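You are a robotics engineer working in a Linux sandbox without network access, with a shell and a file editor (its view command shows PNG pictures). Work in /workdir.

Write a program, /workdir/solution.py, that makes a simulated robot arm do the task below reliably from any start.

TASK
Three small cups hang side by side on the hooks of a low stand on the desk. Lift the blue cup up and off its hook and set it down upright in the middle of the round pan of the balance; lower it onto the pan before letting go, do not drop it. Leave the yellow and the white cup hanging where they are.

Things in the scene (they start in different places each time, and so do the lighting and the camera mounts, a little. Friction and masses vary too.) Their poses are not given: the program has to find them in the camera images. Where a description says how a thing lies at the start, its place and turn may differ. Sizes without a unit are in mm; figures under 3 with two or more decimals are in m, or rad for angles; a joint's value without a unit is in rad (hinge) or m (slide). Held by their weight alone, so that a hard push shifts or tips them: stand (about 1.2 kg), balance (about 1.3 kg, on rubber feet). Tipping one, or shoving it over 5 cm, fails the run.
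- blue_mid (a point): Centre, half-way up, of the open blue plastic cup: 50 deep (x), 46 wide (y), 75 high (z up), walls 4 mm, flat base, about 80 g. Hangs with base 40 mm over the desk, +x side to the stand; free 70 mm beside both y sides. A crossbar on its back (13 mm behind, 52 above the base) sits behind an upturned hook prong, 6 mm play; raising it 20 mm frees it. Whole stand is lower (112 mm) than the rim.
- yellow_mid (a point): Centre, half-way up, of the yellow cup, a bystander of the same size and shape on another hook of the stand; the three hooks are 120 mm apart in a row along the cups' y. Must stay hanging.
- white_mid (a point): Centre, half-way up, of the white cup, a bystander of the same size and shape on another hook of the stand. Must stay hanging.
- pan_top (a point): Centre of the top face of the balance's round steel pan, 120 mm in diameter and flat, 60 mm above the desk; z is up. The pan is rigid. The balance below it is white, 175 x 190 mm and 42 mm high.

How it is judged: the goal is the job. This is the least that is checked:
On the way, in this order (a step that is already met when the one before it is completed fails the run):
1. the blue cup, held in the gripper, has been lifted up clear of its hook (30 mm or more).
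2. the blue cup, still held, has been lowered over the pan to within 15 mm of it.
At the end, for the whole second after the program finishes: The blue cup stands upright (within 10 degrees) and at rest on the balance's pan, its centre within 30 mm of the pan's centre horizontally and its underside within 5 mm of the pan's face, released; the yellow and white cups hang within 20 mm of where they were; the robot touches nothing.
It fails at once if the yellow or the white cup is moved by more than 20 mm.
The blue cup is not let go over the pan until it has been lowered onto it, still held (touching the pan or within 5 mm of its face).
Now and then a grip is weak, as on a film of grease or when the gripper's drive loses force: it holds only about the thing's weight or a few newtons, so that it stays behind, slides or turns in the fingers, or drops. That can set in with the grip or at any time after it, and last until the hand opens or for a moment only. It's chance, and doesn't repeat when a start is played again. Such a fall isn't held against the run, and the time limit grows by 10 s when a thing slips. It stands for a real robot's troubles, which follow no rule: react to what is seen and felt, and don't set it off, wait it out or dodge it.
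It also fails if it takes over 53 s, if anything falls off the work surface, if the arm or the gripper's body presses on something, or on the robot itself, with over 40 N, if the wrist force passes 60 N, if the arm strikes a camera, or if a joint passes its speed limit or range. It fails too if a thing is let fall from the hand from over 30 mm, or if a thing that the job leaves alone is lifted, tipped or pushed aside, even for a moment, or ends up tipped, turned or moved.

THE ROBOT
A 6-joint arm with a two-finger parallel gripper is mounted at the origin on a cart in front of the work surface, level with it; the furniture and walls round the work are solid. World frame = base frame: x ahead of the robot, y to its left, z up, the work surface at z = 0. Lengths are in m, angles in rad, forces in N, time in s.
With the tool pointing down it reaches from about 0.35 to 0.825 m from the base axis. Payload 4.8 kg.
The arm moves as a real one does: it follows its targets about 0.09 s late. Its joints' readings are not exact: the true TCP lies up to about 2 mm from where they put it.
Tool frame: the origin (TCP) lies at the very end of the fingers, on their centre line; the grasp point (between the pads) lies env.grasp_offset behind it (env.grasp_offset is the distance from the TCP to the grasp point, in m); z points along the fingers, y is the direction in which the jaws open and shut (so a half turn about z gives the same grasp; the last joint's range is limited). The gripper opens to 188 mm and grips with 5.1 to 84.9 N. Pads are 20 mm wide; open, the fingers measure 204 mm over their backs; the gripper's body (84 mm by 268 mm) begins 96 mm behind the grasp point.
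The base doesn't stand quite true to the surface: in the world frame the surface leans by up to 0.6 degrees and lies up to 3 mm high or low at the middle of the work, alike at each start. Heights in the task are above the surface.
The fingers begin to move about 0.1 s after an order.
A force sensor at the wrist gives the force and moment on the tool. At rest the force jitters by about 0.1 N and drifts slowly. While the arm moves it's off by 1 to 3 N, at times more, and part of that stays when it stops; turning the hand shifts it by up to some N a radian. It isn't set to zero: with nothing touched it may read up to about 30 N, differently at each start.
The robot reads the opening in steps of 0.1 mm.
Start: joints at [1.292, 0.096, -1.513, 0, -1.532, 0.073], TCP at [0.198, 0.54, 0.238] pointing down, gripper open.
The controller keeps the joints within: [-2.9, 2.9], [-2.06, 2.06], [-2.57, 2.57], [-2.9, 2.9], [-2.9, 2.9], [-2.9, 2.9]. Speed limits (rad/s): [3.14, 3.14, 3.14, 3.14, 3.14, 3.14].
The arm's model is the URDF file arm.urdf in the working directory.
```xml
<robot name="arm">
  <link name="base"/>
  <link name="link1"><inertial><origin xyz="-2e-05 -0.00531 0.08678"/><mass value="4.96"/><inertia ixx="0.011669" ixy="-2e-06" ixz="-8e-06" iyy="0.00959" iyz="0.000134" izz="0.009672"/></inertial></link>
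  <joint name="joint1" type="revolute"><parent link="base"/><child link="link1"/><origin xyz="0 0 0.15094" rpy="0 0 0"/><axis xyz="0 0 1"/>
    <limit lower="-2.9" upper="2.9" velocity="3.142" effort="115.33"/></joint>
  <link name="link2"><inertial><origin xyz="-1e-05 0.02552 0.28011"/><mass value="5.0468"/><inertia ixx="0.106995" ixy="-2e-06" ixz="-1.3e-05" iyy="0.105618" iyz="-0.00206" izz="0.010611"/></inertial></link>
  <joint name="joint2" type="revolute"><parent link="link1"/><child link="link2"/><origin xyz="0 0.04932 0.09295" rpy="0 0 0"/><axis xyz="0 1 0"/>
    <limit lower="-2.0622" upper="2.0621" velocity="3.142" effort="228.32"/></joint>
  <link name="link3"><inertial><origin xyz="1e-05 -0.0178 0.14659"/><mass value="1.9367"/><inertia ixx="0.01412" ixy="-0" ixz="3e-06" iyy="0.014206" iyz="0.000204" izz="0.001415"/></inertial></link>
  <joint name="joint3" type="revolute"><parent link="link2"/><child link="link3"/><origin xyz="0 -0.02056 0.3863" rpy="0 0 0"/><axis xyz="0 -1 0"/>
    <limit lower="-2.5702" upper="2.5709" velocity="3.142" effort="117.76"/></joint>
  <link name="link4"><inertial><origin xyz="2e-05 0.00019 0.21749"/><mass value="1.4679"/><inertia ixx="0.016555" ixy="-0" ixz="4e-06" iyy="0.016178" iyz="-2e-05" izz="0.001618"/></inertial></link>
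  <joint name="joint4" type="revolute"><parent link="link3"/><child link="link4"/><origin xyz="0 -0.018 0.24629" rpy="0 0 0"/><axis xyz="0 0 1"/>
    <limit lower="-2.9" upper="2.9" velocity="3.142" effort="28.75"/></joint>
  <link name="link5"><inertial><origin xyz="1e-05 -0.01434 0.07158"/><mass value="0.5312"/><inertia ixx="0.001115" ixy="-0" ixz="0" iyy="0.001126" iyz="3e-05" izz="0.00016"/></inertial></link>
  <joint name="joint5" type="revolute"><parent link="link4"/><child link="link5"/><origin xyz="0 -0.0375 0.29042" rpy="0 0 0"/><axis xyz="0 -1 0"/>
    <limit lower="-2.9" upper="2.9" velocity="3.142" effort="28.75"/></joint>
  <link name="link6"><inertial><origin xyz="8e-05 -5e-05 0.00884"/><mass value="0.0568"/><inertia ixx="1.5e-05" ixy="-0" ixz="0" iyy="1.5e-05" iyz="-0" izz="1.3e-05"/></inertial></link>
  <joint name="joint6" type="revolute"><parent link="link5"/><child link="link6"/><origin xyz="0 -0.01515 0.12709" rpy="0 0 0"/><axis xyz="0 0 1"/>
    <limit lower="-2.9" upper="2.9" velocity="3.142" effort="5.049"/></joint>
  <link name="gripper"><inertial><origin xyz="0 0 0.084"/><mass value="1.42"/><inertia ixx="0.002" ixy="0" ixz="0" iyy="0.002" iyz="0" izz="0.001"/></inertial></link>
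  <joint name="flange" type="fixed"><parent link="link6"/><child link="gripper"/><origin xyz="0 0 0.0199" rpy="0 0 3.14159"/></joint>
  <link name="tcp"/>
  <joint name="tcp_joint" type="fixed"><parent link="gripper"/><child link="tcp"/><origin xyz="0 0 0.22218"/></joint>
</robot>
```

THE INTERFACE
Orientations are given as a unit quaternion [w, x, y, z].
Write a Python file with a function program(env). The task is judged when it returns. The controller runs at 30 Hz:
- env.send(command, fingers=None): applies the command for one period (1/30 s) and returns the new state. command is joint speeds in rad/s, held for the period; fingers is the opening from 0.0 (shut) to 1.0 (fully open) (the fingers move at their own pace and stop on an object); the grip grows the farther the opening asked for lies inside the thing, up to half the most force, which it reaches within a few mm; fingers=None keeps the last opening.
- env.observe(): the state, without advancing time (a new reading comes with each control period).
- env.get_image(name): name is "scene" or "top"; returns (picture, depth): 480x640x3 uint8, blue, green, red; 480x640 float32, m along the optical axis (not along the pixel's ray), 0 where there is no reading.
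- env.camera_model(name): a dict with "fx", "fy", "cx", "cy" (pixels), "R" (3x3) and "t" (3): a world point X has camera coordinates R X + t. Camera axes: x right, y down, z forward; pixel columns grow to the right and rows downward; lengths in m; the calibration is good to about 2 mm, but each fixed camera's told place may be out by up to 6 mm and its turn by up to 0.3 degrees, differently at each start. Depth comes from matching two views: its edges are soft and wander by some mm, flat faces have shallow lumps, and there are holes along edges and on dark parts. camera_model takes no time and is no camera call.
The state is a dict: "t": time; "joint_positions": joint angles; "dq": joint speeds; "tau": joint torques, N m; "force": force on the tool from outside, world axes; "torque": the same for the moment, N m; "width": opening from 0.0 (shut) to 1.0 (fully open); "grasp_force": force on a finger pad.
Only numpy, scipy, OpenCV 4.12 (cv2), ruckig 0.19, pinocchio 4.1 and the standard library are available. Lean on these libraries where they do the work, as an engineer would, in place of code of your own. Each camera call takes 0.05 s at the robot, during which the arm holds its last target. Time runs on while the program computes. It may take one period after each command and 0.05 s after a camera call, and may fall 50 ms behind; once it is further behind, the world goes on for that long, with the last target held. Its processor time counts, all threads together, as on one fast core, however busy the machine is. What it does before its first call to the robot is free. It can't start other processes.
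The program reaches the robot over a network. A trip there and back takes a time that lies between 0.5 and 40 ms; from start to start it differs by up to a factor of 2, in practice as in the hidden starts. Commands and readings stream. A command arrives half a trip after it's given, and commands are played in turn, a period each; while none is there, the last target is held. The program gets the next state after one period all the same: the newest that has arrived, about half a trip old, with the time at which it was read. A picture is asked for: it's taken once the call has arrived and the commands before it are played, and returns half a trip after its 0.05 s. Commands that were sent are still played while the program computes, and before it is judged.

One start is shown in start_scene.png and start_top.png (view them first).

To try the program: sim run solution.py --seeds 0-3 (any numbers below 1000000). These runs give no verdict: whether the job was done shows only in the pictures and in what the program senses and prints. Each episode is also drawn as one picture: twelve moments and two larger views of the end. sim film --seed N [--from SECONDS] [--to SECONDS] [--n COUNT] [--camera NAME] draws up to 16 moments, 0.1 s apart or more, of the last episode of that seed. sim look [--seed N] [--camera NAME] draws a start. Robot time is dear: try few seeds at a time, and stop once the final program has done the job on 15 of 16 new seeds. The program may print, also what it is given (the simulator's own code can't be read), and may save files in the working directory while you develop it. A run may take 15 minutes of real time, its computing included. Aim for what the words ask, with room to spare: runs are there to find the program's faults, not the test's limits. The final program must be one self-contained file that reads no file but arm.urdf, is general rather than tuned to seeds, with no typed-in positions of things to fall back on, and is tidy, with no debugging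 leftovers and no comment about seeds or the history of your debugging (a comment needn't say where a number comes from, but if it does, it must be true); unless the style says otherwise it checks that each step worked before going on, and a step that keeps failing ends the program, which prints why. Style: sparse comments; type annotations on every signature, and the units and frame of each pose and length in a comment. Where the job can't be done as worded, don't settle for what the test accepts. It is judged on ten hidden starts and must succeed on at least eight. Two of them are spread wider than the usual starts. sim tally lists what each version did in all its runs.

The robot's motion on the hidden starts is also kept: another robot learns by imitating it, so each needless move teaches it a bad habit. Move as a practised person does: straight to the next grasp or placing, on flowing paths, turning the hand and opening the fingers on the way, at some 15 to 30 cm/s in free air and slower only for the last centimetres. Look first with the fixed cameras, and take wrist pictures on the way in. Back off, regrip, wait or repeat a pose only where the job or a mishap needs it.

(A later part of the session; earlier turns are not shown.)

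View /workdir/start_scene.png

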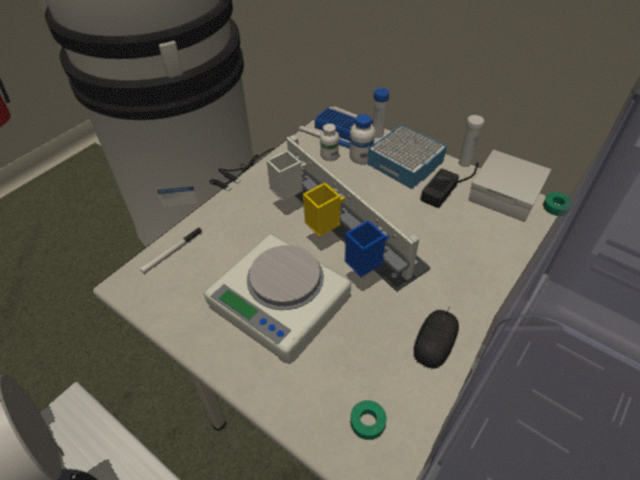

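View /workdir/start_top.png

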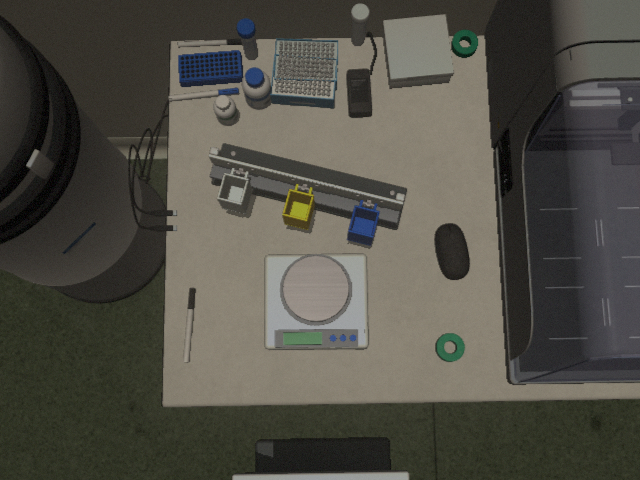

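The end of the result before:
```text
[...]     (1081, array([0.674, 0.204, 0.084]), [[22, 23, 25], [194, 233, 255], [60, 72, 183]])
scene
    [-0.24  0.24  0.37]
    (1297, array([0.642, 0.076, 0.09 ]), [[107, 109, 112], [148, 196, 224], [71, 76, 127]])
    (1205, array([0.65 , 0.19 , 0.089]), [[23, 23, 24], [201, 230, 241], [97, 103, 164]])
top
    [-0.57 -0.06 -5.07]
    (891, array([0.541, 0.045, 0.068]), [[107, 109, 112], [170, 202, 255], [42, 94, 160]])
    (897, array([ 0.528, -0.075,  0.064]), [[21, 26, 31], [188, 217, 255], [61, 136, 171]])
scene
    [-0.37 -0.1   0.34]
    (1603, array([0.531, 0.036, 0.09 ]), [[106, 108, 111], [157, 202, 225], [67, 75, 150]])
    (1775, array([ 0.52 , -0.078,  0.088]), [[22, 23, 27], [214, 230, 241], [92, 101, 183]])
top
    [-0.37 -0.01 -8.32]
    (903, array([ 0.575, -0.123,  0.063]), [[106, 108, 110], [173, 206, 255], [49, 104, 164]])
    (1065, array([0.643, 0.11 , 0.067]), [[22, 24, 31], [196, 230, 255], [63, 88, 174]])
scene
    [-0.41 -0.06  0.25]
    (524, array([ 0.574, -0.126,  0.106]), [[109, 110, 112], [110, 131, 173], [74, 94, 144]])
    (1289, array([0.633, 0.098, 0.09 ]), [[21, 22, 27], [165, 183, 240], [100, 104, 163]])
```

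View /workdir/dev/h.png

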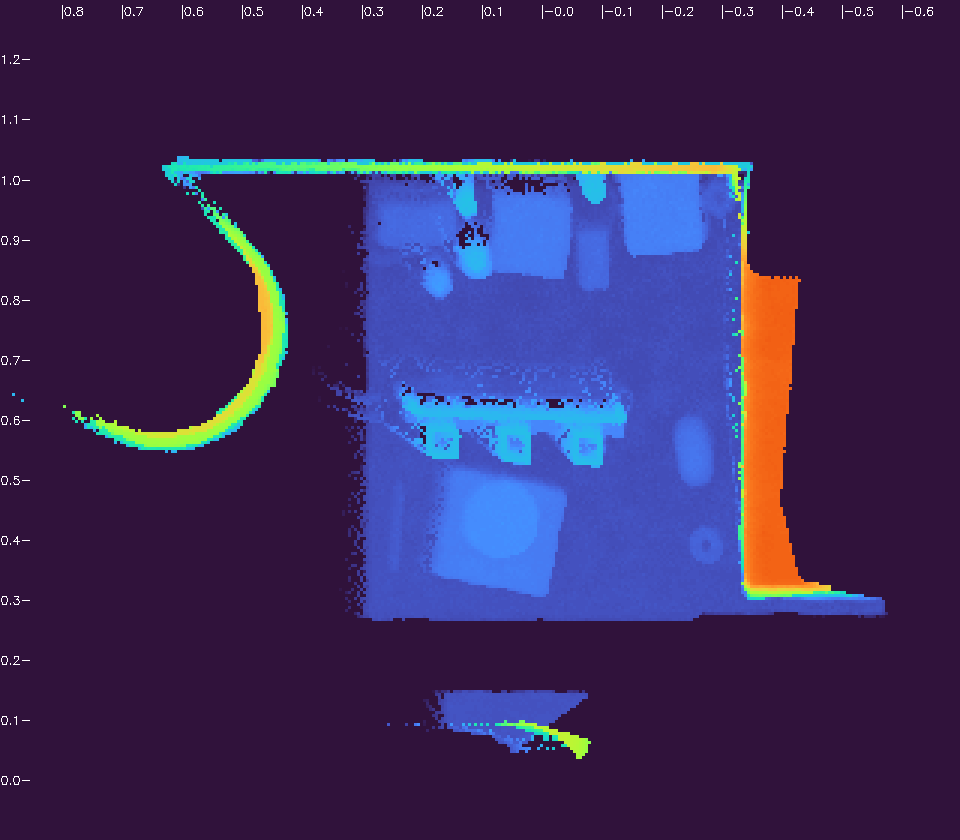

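```bash
cd /workdir; time sim look --seed 100 --camera top; ls pics; for s in $(seq 101 135); do sim look --seed $s --camera top >/dev/null; done; ls pics | head -50; python3 -c "
import pinocchio as pin,numpy as np
m=pin.buildModelFromUrdf('arm.urdf');d=m.createData();pin.framesForwardKinematics(m,d,np.array([1.292, 0.096, -1.513, 0, -1.532, 0.073]));print(d.oMf[m.getFrameId('tcp')])"
```

```text
picture: /workdir/pics/look_1.png
look_1.png
look_1.png
look_10.png
look_11.png
look_12.png
look_13.png
look_14.png
look_15.png
look_16.png
look_17.png
look_18.png
look_19.png
look_2.png
look_20.png
look_21.png
look_22.png
look_23.png
look_24.png
look_25.png
look_26.png
look_27.png
look_28.png
look_29.png
look_3.png
look_30.png
look_31.png
look_32.png
look_33.png
look_34.png
look_35.png
look_36.png
look_4.png
look_5.png
look_6.png
look_7.png
look_8.png
look_9.png
  R =
    0.344582     0.938756  0.000163097
    0.938756    -0.344582   0.00056977
 0.000591075 -4.32237e-05           -1
  p = 0.198117  0.53989 0.238742


real	0m3.421s
user	0m0.049s
sys	0m0.000s
```

```bash
cd /workdir; python3 -c "
import cv2,numpy as np
I=[cv2.imread(f'pics/look_{i}.png') for i in range(1,37)];print(I[0].shape)
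I=[cv2.resize(i,(640,480))[100:420,150:530] for i in I]
cv2.imwrite('dev/z.png',cv2.resize(np.vstack([np.hstack(I[k*6:k*6+6]) for k in range(6)]),None,fx=.8,fy=.8,interpolation=cv2.INTER_AREA))"
```

View /workdir/dev/z.png

```text
(480, 640, 3)
```

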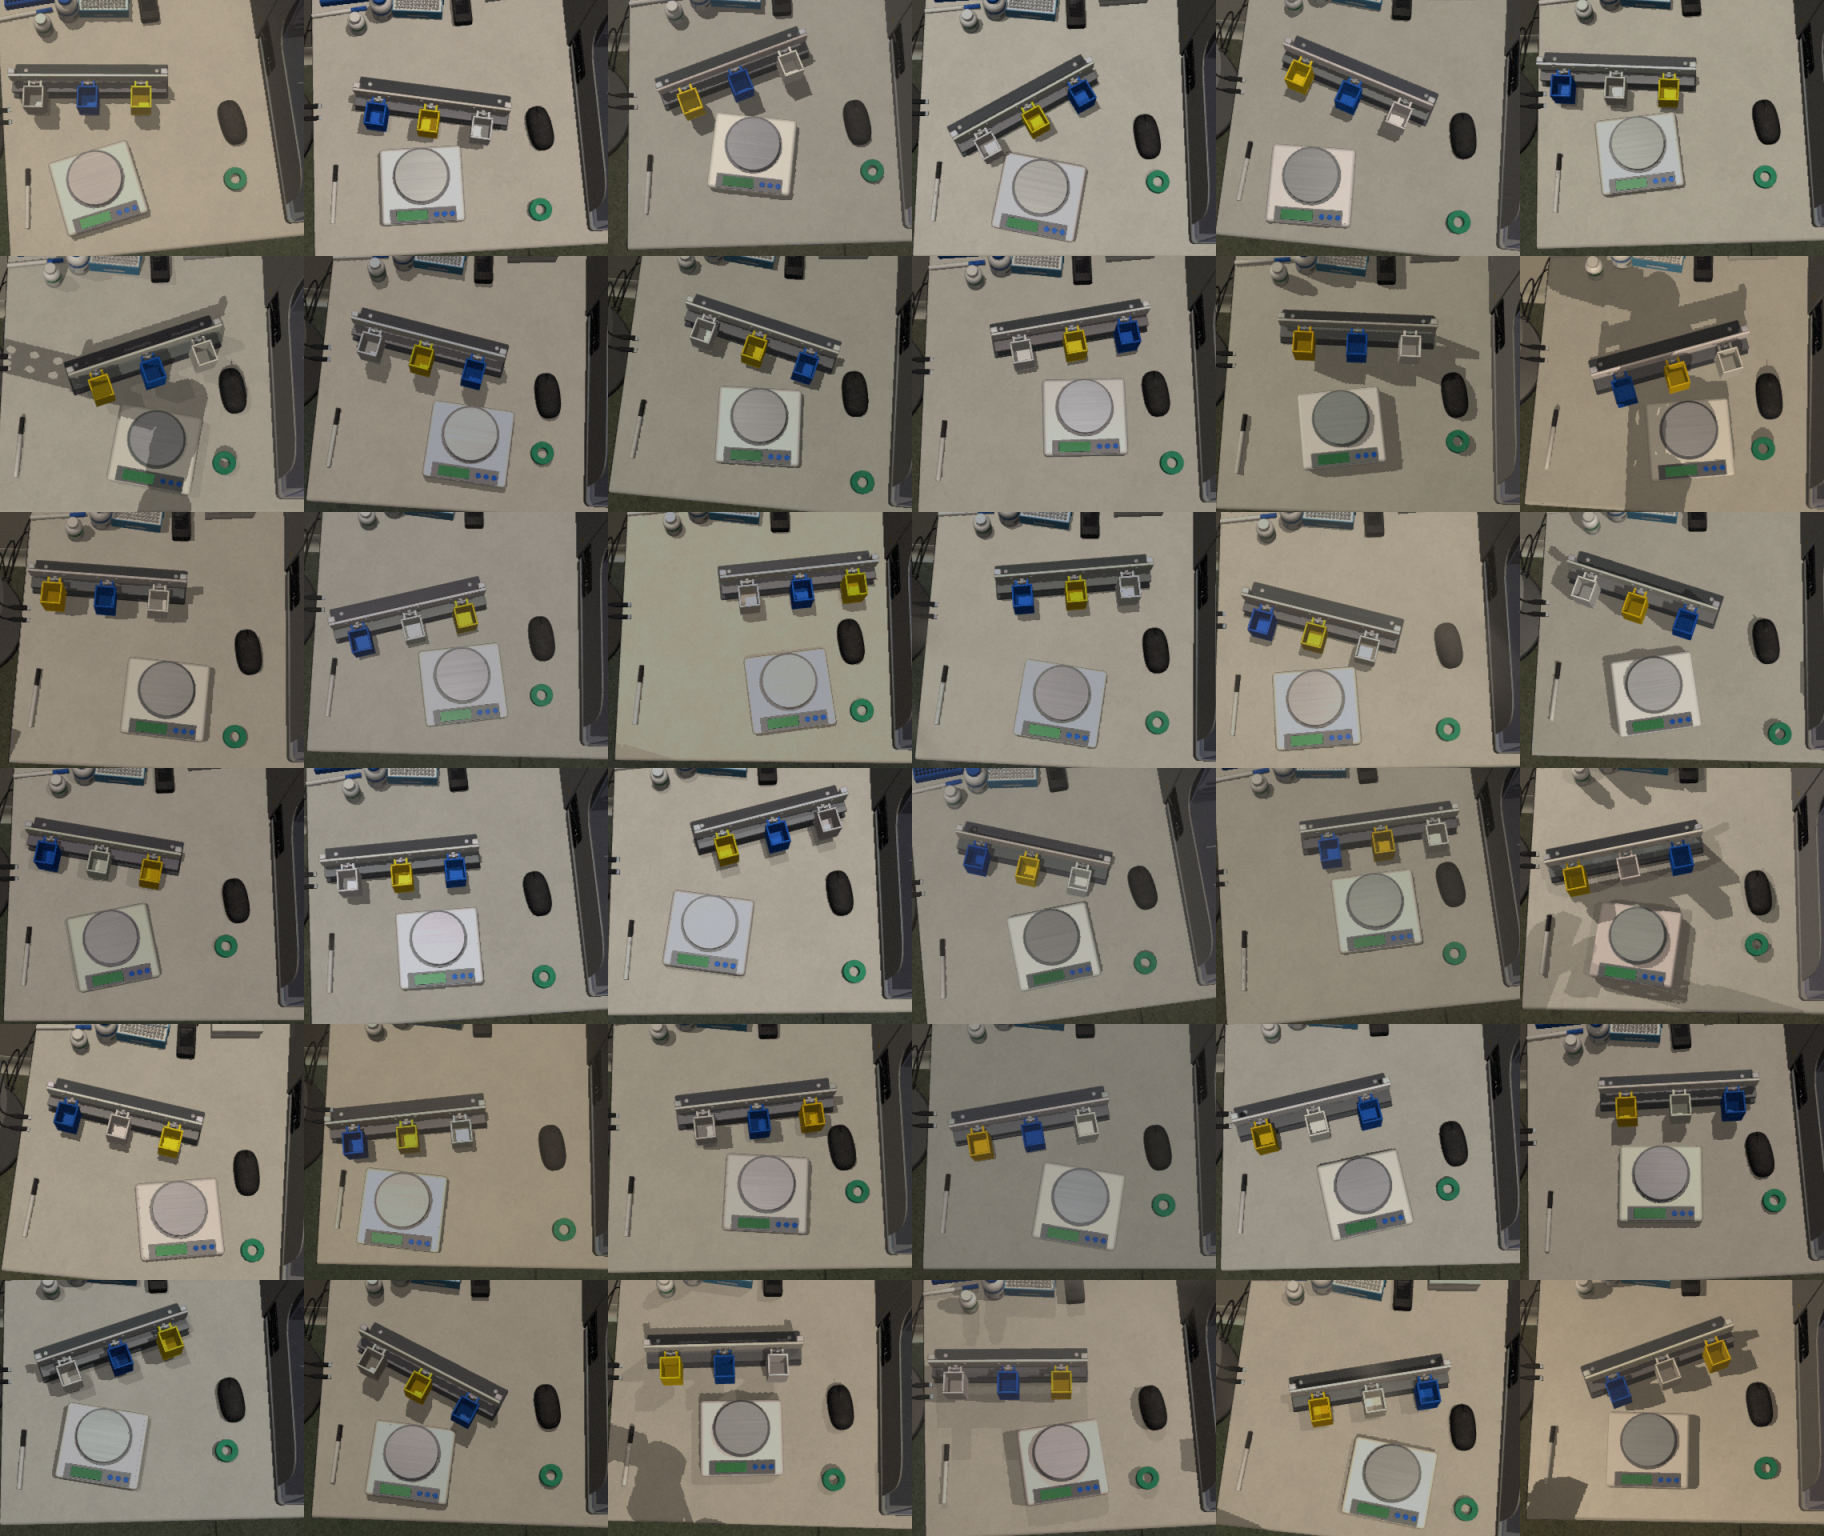

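```bash
cd /workdir; cat > dev/p1.py <<'E'
"""Take the blue cup off its hook and stand it on the balance's pan.

Lengths are in m, angles in rad, forces in N. Poses are pin.SE3 in the world (base) frame unless noted.
Cup frame: origin at the cup's centre, z to the rim, x to the crossbar.
Tool frame: origin at the TCP, z along the fingers, y along the jaws' travel.
"""
from dataclasses import dataclass
from itertools import product
from typing import Any, Callable, Iterator, Optional

import cv2
import numpy as np
import pinocchio as pin
import ruckig
from scipy.optimize import least_squares
from scipy.spatial import cKDTree

Array = np.ndarray
cv2.setNumThreads(1)

DT = 1 / 30  # s
UP = np.array([0.0, 0.0, 1.0])
CUP_HALF = np.array([0.025, 0.023, 0.0375])  # m, cup frame
CUP_WALL = 0.004  # m
BAR_CENTRE = np.array([0.033, 0.0, 0.0145])  # m, cup frame: crossbar with its two lugs
BAR_HALF = np.array([0.008, 0.014, 0.004])  # m, cup frame
SIGNS = np.array(list(product((-1.0, 1.0), repeat=3)))
CUP_CORNERS = np.vstack([SIGNS * CUP_HALF, BAR_CENTRE + SIGNS[4:] * BAR_HALF])  # m, cup frame
HANG_HEIGHT = 0.040 + CUP_HALF[2]  # m, a hanging cup's centre over the desk
HOOK_PITCH = 0.120  # m
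PAN_RADIUS, PAN_HEIGHT, BALANCE_HEIGHT = 0.060, 0.060, 0.042  # m, heights over the desk
BLUE = ((102, 75, 20), (120, 255, 255))  # HSV bounds
YELLOW = ((16, 130, 40), (36, 255, 255))


class Failure(Exception):
    """A step could not be done."""


# ---------------------------------------------------------------- geometry

def unit(v: Array) -> Array:
    return v / np.linalg.norm(v)


def turn(angle: float) -> Array:
    """Rotation by angle (rad) about world z."""
    return pin.exp3(angle * UP)


def shifted(pose: pin.SE3, shift: Array) -> pin.SE3:
    """pose moved by shift (m, world)."""
    return pin.SE3(pose.rotation, pose.translation + shift)


def to_local(pose: pin.SE3, points: Array) -> Array:
    """World points (m) in the frame of pose."""
    return (points - pose.translation) @ pose.rotation


def to_world(pose: pin.SE3, points: Array) -> Array:
    """Points (m) of the frame of pose in the world."""
    return points @ pose.rotation.T + pose.translation


def angle_between(a: Array, b: Array) -> float:
    return float(np.arctan2(np.linalg.norm(np.cross(a, b)), a @ b))


def box_distance(points: Array, half: Array) -> Array:
    """Signed distance (m) of points to a centred box of the same frame."""
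    d = np.abs(points) - half
    return np.linalg.norm(np.maximum(d, 0), axis=1) + np.minimum(d.max(axis=1), 0)


def cup_distance(points: Array) -> Array:
    """Signed distance (m) of points (cup frame) to the cup's surface."""
    hollow = box_distance(points - (CUP_WALL + 0.05) * UP, CUP_HALF + [-CUP_WALL, -CUP_WALL, 0.05])
    body = np.maximum(box_distance(points, CUP_HALF), -hollow)
    return np.minimum(body, box_distance(points - BAR_CENTRE, BAR_HALF))


# ---------------------------------------------------------------- perception

class Camera:
    """A fixed camera; self.pose (camera frame in the world) is refined by the first look."""

    def __init__(self, env: Any, name: str) -> None:
        model = env.camera_model(name)
        self.env, self.name = env, name
        self.focal = np.array([model["fx"], model["fy"]])  # px
        self.centre = np.array([model["cx"], model["cy"]])  # px
        self.pose = pin.SE3(np.array(model["R"]), np.array(model["t"])).inverse()
        self.hsv = self.depth = np.empty(0)

    def shoot(self) -> None:
        picture, self.depth = self.env.get_image(self.name)
        self.hsv = cv2.cvtColor(picture, cv2.COLOR_BGR2HSV)

    def lift(self, rows: Array, cols: Array) -> Array:
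        """World points (m) of pixels."""
        rays = np.c_[(np.c_[cols, rows] - self.centre) / self.focal, np.ones(len(rows))]
        return to_world(self.pose, rays * self.depth[rows, cols, None])

    def project(self, points: Array) -> Array:
        """Pixels (column, row) of world points (m)."""
        local = to_local(self.pose, points)
        return local[:, :2] / local[:, 2:] * self.focal + self.centre

    def cloud(self, step: int) -> Array:
        """World points (m) of every step-th pixel, without the smeared ones at depth edges."""
        kernel = np.ones((3, 3), np.uint8)
        jump = cv2.dilate(self.depth, kernel) - cv2.erode(np.where(self.depth > 0, self.depth, 9), kernel)
        rows, cols = np.nonzero(((self.depth > 0) & (jump < 0.025))[::step, ::step])
        return self.lift(rows * step, cols * step)

    def coloured(self, bounds: tuple) -> tuple[Array, Array]:
        """Pixels (column, row) of a colour and their world points (m)."""
        rows, cols = np.nonzero((cv2.inRange(self.hsv, *bounds) > 0) & (self.depth > 0))
        return np.c_[cols, rows], self.lift(rows, cols)


class Sighting:
    """What one camera shows of the cup of a given colour near a point (m, world)."""

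    DIRECTIONS = np.array([[np.cos(a), np.sin(a)] for a in np.arange(24) * np.pi / 12]).T

    def __init__(self, camera: Camera, bounds: tuple, near: Array, ignore: Optional[cKDTree] = None) -> None:
        pixels, points = camera.coloured(bounds)
        keep = np.linalg.norm(points - near, axis=1) < 0.085
        if ignore is not None:
            keep[keep] = np.isinf(ignore.query(points[keep], distance_upper_bound=0.008)[0])
        mask = np.zeros(camera.depth.shape, np.uint8)
        mask[pixels[keep, 1], pixels[keep, 0]] = 255
        mask = cv2.dilate(mask, np.ones((5, 5), np.uint8)) & cv2.inRange(camera.hsv, *bounds)
        mask = cv2.morphologyEx(mask, cv2.MORPH_OPEN, np.ones((2, 2), np.uint8), anchor=(0, 0)) if False else mask
        _, labels, stats, _ = cv2.connectedComponentsWithStats(mask)
        mask = (stats[:, cv2.CC_STAT_AREA] >= 40)[labels] & (mask > 0)
        rows, cols = np.nonzero(cv2.erode(mask.astype(np.uint8), np.ones((3, 3), np.uint8)) & (camera.depth > 0))
        self.camera = camera
        self.seen = len(rows) >= 80
        if self.seen:
            step = max(1, len(rows) // 120)
            self.points = camera.lift(rows[::step], cols[::step])  # m, world
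            self.outline = (np.argwhere(mask)[:, ::-1] @ self.DIRECTIONS).max(axis=0)  # px, support function
            self.pixel = np.linalg.norm(near - camera.pose.translation) / camera.focal[0]  # m per px

    def misfit(self, cup: pin.SE3, outline_trust: float) -> Array:
        """Depth and outline residuals (m); an outline short of the model's may be hidden, so it counts less."""
        model = (self.camera.project(to_world(cup, CUP_CORNERS)) @ self.DIRECTIONS).max(axis=0)
        excess = (self.outline - model) * self.pixel
        return np.r_[0.5 * cup_distance(to_local(cup, self.points)), np.where(excess > 0, 1.5, outline_trust) * excess]


def fit_cup(sightings: list[Sighting], guess: pin.SE3, free: list[int], outline_trust: float,
            steps: int = 20) -> tuple[pin.SE3, float]:
    """Cup pose and mean misfit (m). free picks from the cup frame's (x, y, z, rx, ry, rz)."""
    def pose(x: Array) -> pin.SE3:
        twist = np.zeros(6)
        twist[free] = x
        return guess * pin.SE3(pin.exp3(twist[3:] / 0.04), twist[:3])

    fit = least_squares(lambda x: np.concatenate([s.misfit(pose(x), outline_trust) for s in sightings]),
                        np.zeros(len(free)), loss="soft_l1", f_scale=0.001, x_scale=0.005,
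                        ftol=1e-3, gtol=None, max_nfev=steps)
    return pose(fit.x), float(np.abs(fit.fun).mean())


def fit_desk(points: Array) -> tuple[Array, Array]:
    """A point (m, world) of the desk's plane and its normal."""
    points = points[(np.abs(points[:, 2]) < 0.02) & (points[:, 0] > 0.25)]
    if len(points) < 300:
        raise Failure("the desk is not in view")
    terms = np.c_[points[:, :2], np.ones(len(points))]
    keep = np.ones(len(points), bool)
    for band in (0.008, 0.006, 0.005, 0.005):
        plane = np.linalg.lstsq(terms[keep], points[keep, 2], rcond=None)[0]
        keep = np.abs(terms @ plane - points[:, 2]) < band
    return points[keep].mean(axis=0), unit(np.r_[-plane[:2], 1.0])


def blobs(camera: Camera, bounds: tuple, desk: pin.SE3) -> list[Array]:
    """Centres (m, world) of the patches of a colour that could be a hanging cup."""
    count, labels, stats, _ = cv2.connectedComponentsWithStats(cv2.inRange(camera.hsv, *bounds))
    found = []
    for label in 1 + np.flatnonzero(stats[1:count, cv2.CC_STAT_AREA] > 300):
        points = camera.lift(*np.nonzero((labels == label) & (camera.depth > 0)))
        if len(points) > 150:
            low, high = np.percentile(to_local(desk, points), (10, 90), axis=0)
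            if 0.09 < high[2] < 0.13 and 0.028 < min(high[:2] - low[:2]) and max(high[:2] - low[:2]) < 0.075:
                found.append(to_world(desk, np.r_[(low + high)[:2] / 2, HANG_HEIGHT]))
    return found


def find_pan(camera: Camera, desk: pin.SE3) -> Array:
    """Centre of the pan's face (m, world): a disc at the pan's height amid a ring at the balance's."""
    cell = 0.004  # m
    points = to_local(desk, camera.cloud(1))
    points = points[(points[:, 2] > 0.03) & (points[:, 2] < 0.07)]
    corner = points[:, :2].min(axis=0)
    cells = ((points[:, :2] - corner) / cell).astype(int)
    high = points[:, 2] > (PAN_HEIGHT + BALANCE_HEIGHT) / 2
    layers = np.zeros((2, *(cells.max(axis=0) + 1)), np.float32)
    layers[high.astype(int), cells[:, 0], cells[:, 1]] = 1
    radius = np.hypot(*np.mgrid[-21:22, -21:22]) * cell
    disc, ring = radius < PAN_RADIUS, (radius > PAN_RADIUS + 0.004) & (radius < PAN_RADIUS + 0.024)
    score = (cv2.filter2D(layers[1], -1, disc / disc.sum(), borderType=cv2.BORDER_CONSTANT)
             * cv2.filter2D(layers[0], -1, ring / ring.sum(), borderType=cv2.BORDER_CONSTANT))
    if score.max() < 0.35:
        raise Failure("the balance's pan is not in view")
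    centre = corner + (np.array(np.unravel_index(score.argmax(), score.shape)) + 0.5) * cell
    face = points[high, :2]
    for _ in range(4):
        centre = face[np.linalg.norm(face - centre, axis=1) < PAN_RADIUS + 0.006].mean(axis=0)
    return to_world(desk, np.r_[centre, PAN_HEIGHT])


@dataclass
class Scene:
    """The first look. All in the world frame, m."""
    desk: pin.SE3  # z = 0 is the desk's face
    hook: pin.SE3  # the blue cup as it hangs
    pan: Array  # centre of the pan's face
    obstacles: cKDTree  # points of all that stands above the desk, bar the blue cup
    other_blue: cKDTree  # blue points that are not the cup


def survey(top: Camera, side: Camera) -> Scene:
    """Find everything, and move both cameras' poses to the mean of what the two report."""
    cameras = (top, side)
    for camera in cameras:
        camera.shoot()
    planes = [fit_desk(camera.cloud(5)) for camera in cameras]
    origin, normal = np.mean(planes, axis=0)
    desk = pin.SE3(pin.exp3(np.cross(UP, unit(normal))), origin)
    for camera, (point, tilted) in zip(cameras, planes):
        level, place = pin.exp3(np.cross(tilted, normal)), camera.pose.translation.copy()
        rise = (origin - place - level @ (point - place)) @ normal
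        camera.pose = pin.SE3(level @ camera.pose.rotation, place + rise * normal)

    def pitch_error(pair: tuple[Array, Array]) -> float:
        return float(np.abs(np.linalg.norm(pair[0] - pair[1]) - HOOK_PITCH * np.array([1, 2])).min())

    pair = min(product(blobs(top, BLUE, desk), blobs(top, YELLOW, desk)), key=pitch_error, default=None)
    if pair is None or pitch_error(pair) > 0.025:
        raise Failure("no blue cup is seen hanging in a row with the yellow one")

    # The crossbars lie on the side of the row where the stand's rail is.
    row = unit(desk.rotation.T @ (pair[0] - pair[1]))
    facing = desk.rotation @ turn(np.arctan2(-row[0], row[1]))
    around = to_local(pin.SE3(facing, np.mean(pair, axis=0)), top.cloud(2))
    rail = around[np.all(np.abs(around - [0, 0, 0.02]) < [0.08, 0.12, 0.025], axis=1) & (np.abs(around[:, 0]) > 0.035)]
    if np.sign(rail[:, 0]).sum() < 0:
        facing = facing @ turn(np.pi)

    centres = np.zeros((2, 2, 3))  # camera, cup
    for (i, camera), (j, bounds) in product(enumerate(cameras), enumerate((BLUE, YELLOW))):
        sighting = Sighting(camera, bounds, pair[j])
        if not sighting.seen:
            raise Failure(f"a cup is hidden from the {camera.name} camera")
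        cup, e = fit_cup([sighting], pin.SE3(facing, pair[j]), [0, 1], 1.5)
        centres[i, j] = cup.translation
        DBG.append((camera, sighting, cup, e))
    for camera, seen in zip(cameras, centres):
        camera.pose = shifted(camera.pose, centres[:, 0].mean(axis=0) - seen[0])
    blue, yellow = centres.mean(axis=0)
    row = facing.T @ (blue - yellow)
    hook = pin.SE3(facing @ turn(-np.arctan(row[0] / row[1])), blue)
    print("disagree", np.round((centres[0]-centres[1])*1000,1).tolist(), "pitch", np.round(np.linalg.norm(centres[:,0]-centres[:,1],axis=1)*1000,1))

    def others(points: Array) -> Array:
        return points[box_distance(to_local(hook, points), CUP_HALF) > 0.02]

    points = others(np.vstack([camera.cloud(3) for camera in cameras]))
    points = points[(to_local(desk, points)[:, 2] > 0.012) & (points[:, 0] > 0.25)]
    keys = np.floor(points / 0.008).astype(np.int64) @ [1 << 24, 1 << 12, 1]
    obstacles = cKDTree(points[np.unique(keys, return_index=True)[1]])
    other_blue = cKDTree(others(np.vstack([camera.coloured(BLUE)[1] for camera in cameras])))
    return Scene(desk, hook, find_pan(top, desk), obstacles, other_blue)
DBG=[]
E
cat > dev/t1.py <<'E'
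import sys,glob,pickle,time;sys.path.insert(0,'dev')
from p1 import *
class Env:
    def __init__(s,d): s.d=d
    def camera_model(s,n): return s.d[n+'_m']
    def get_image(s,n): return s.d[n][0]
rows=[]
for f in sorted(glob.glob('dev/cap_*.pkl')):
    e=Env(pickle.load(open(f,'rb')));DBG.clear();t=time.process_time()
    a,b=Camera(e,'top'),Camera(e,'scene');p0=[a.pose.copy(),b.pose.copy()];s=survey(a,b);t=time.process_time()-t
    print(round(t,3),s.hook.translation.round(4),np.degrees(pin.rpy.matrixToRpy(s.hook.rotation)).round(1),s.pan.round(4),(find_pan(b,s.desk)-s.pan).round(4),s.obstacles.n)
    r=[]
    for cam,si,cup,er in DBG:
        bd=BLUE if len(r)%2==0 else YELLOW
        si=Sighting(cam,bd,cup.translation)
        c6,e6=fit_cup([si],cup,[0,1,2,3,4,5],1.5);print('   ',cam.name,round(er*1e3,2),round(e6*1e3,2),((cup.inverse()*c6).translation*1e3).round(1),np.degrees(pin.log3((cup.inverse()*c6).rotation)).round(1))
        cup,_=fit_cup([si],cup,[0,1],1.5)
        px=cam.project(to_world(cup,CUP_CORNERS));c=px[:8].mean(0).astype(int)-40
        im=cv2.resize(e.get_image(cam.name)[0][c[1]:c[1]+80,c[0]:c[0]+80],None,fx=4,fy=4,interpolation=0)
        for p in px: cv2.circle(im,tuple(((p-c+.5)*4).astype(int).tolist()),2,(0,0,255),-1)
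        r.append(im)
    rows.append(np.vstack(r))
cv2.imwrite('dev/z.png',np.hstack(rows))
E
OMP_NUM_THREADS=1 python3 dev/t1.py
```

View /workdir/dev/z.png

```text
disagree [[4.1, 4.1, -0.0], [3.5, 4.0, -0.0]] pitch [120.1 120. ]
0.232 [0.5597 0.0421 0.0798] [ 0.2  0.4 -2.3] [0.4334 0.0646 0.0632] [-0.0037 -0.0022  0.    ] 14514
    top 0.89 0.78 [-2.2 -2.1  1.3] [ 1.  -2.4 -0.1]
    top 0.93 0.81 [-2.7 -1.8  2.3] [-1.  -1.5  0.1]
    scene 1.0 0.91 [1.  1.2 0.5] [ 4.4 -6.5 -2. ]
    scene 0.83 0.75 [ 1.7  2.4 -1.1] [ 2.3 -4.5 -1.6]
disagree [[-1.3, 8.5, 0.0], [-3.0, 8.5, 0.0]] pitch [239.9 239.7]
0.254 [ 0.6432 -0.1636  0.0741] [0.2 0.3 5.2] [0.4888 0.038  0.058 ] [-0.0013 -0.0033 -0.    ] 14403
    top 0.86 0.76 [-0.3 -4.1  2.2] [-1.5 -1.4  0.6]
    top 1.06 0.97 [-0.2 -4.4  0.9] [ 0.8 -1.8  0.6]
    scene 1.16 0.88 [ 1.4  4.6 -0.7] [ 1.4 -8.6  1.9]
    scene 0.94 0.82 [-1.1  3.8  0.3] [ 3.5 -3.3  0.3]
disagree [[5.7, -1.8, -0.0], [5.2, -3.5, -0.0]] pitch [119.6 117.9]
0.202 [0.6434 0.0543 0.0736] [-0.2  0.2  8.8] [ 0.517  -0.0305  0.057 ] [-0.0028 -0.0008  0.    ] 15032
    top 1.39 1.26 [-2.8  1.4 -0.8] [ 0.6 -3.1  0.7]
    top 1.11 1.03 [-2.9  1.2  1. ] [-0.6 -1.8 -0.3]
    scene 1.1 1.06 [ 1.9 -1.2  1. ] [ 2.2 -4.6 -1.1]
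    scene 0.93 0.82 [ 3.3 -1.5 -0.8] [ 1.7 -6.6 -1.4]
disagree [[9.5, 1.1, -0.0], [9.2, 0.2, -0.0]] pitch [119.1 120. ]
0.215 [0.657  0.0831 0.079 ] [ 0.1  0.2 -2.7] [0.4633 0.0366 0.0619] [-0.0025 -0.0024  0.    ] 14128
    top 0.97 0.88 [-4.9 -0.6 -0.5] [ 1.5 -2.  -0.8]
    top 0.85 0.72 [-5.3 -0.8  1. ] [ 1.7 -2.2 -1.1]
    scene 1.01 0.94 [ 4.4  0.9 -1. ] [ 3.6 -4.9 -2.8]
    scene 1.07 1.06 [ 4.5  0.4 -0.5] [ 0.6 -1.7 -0.3]
disagree [[0.6, 0.9, -0.0], [-0.4, -0.6, 0.0]] pitch [119.8 118.2]
0.173 [0.5343 0.044  0.0748] [-0.1  0.3 -5.6] [0.4195 0.0928 0.0579] [-0.0028 -0.002   0.    ] 15573
    top 1.04 0.89 [-0.8 -0.5  2.2] [ 1.6 -1.7  0.4]
    top 1.01 0.86 [-0.9 -0.4  3. ] [-0.8 -1.8 -0.1]
    scene 0.74 0.71 [0.3 0.3 1.4] [ 0.7 -1.8 -0.9]
    scene 0.66 0.6 [ 0.5  0.6 -0.7] [ 0.1 -2.3 -0.6]
disagree [[-2.3, -1.3, 0.0], [0.8, 0.7, -0.0]] pitch [240.3 237.4]
0.132 [ 0.5683 -0.1208  0.0733] [ -0.1   0.4 -16.8] [0.4232 0.0244 0.0568] [-0.0061 -0.0026  0.    ] 15464
    top 1.0 0.93 [0.3 0.8 0. ] [-0.6 -2.3  0.5]
    top 0.96 0.88 [ 0.9  1.  -1. ] [ 1.4 -1.4  1. ]
    scene 0.74 0.6 [-0.3 -0.5 -1.6] [ 2.7 -3.6  0.5]
    scene 0.99 0.88 [-0.5  0.8 -0.3] [ 5.4 -2.6  2. ]
```

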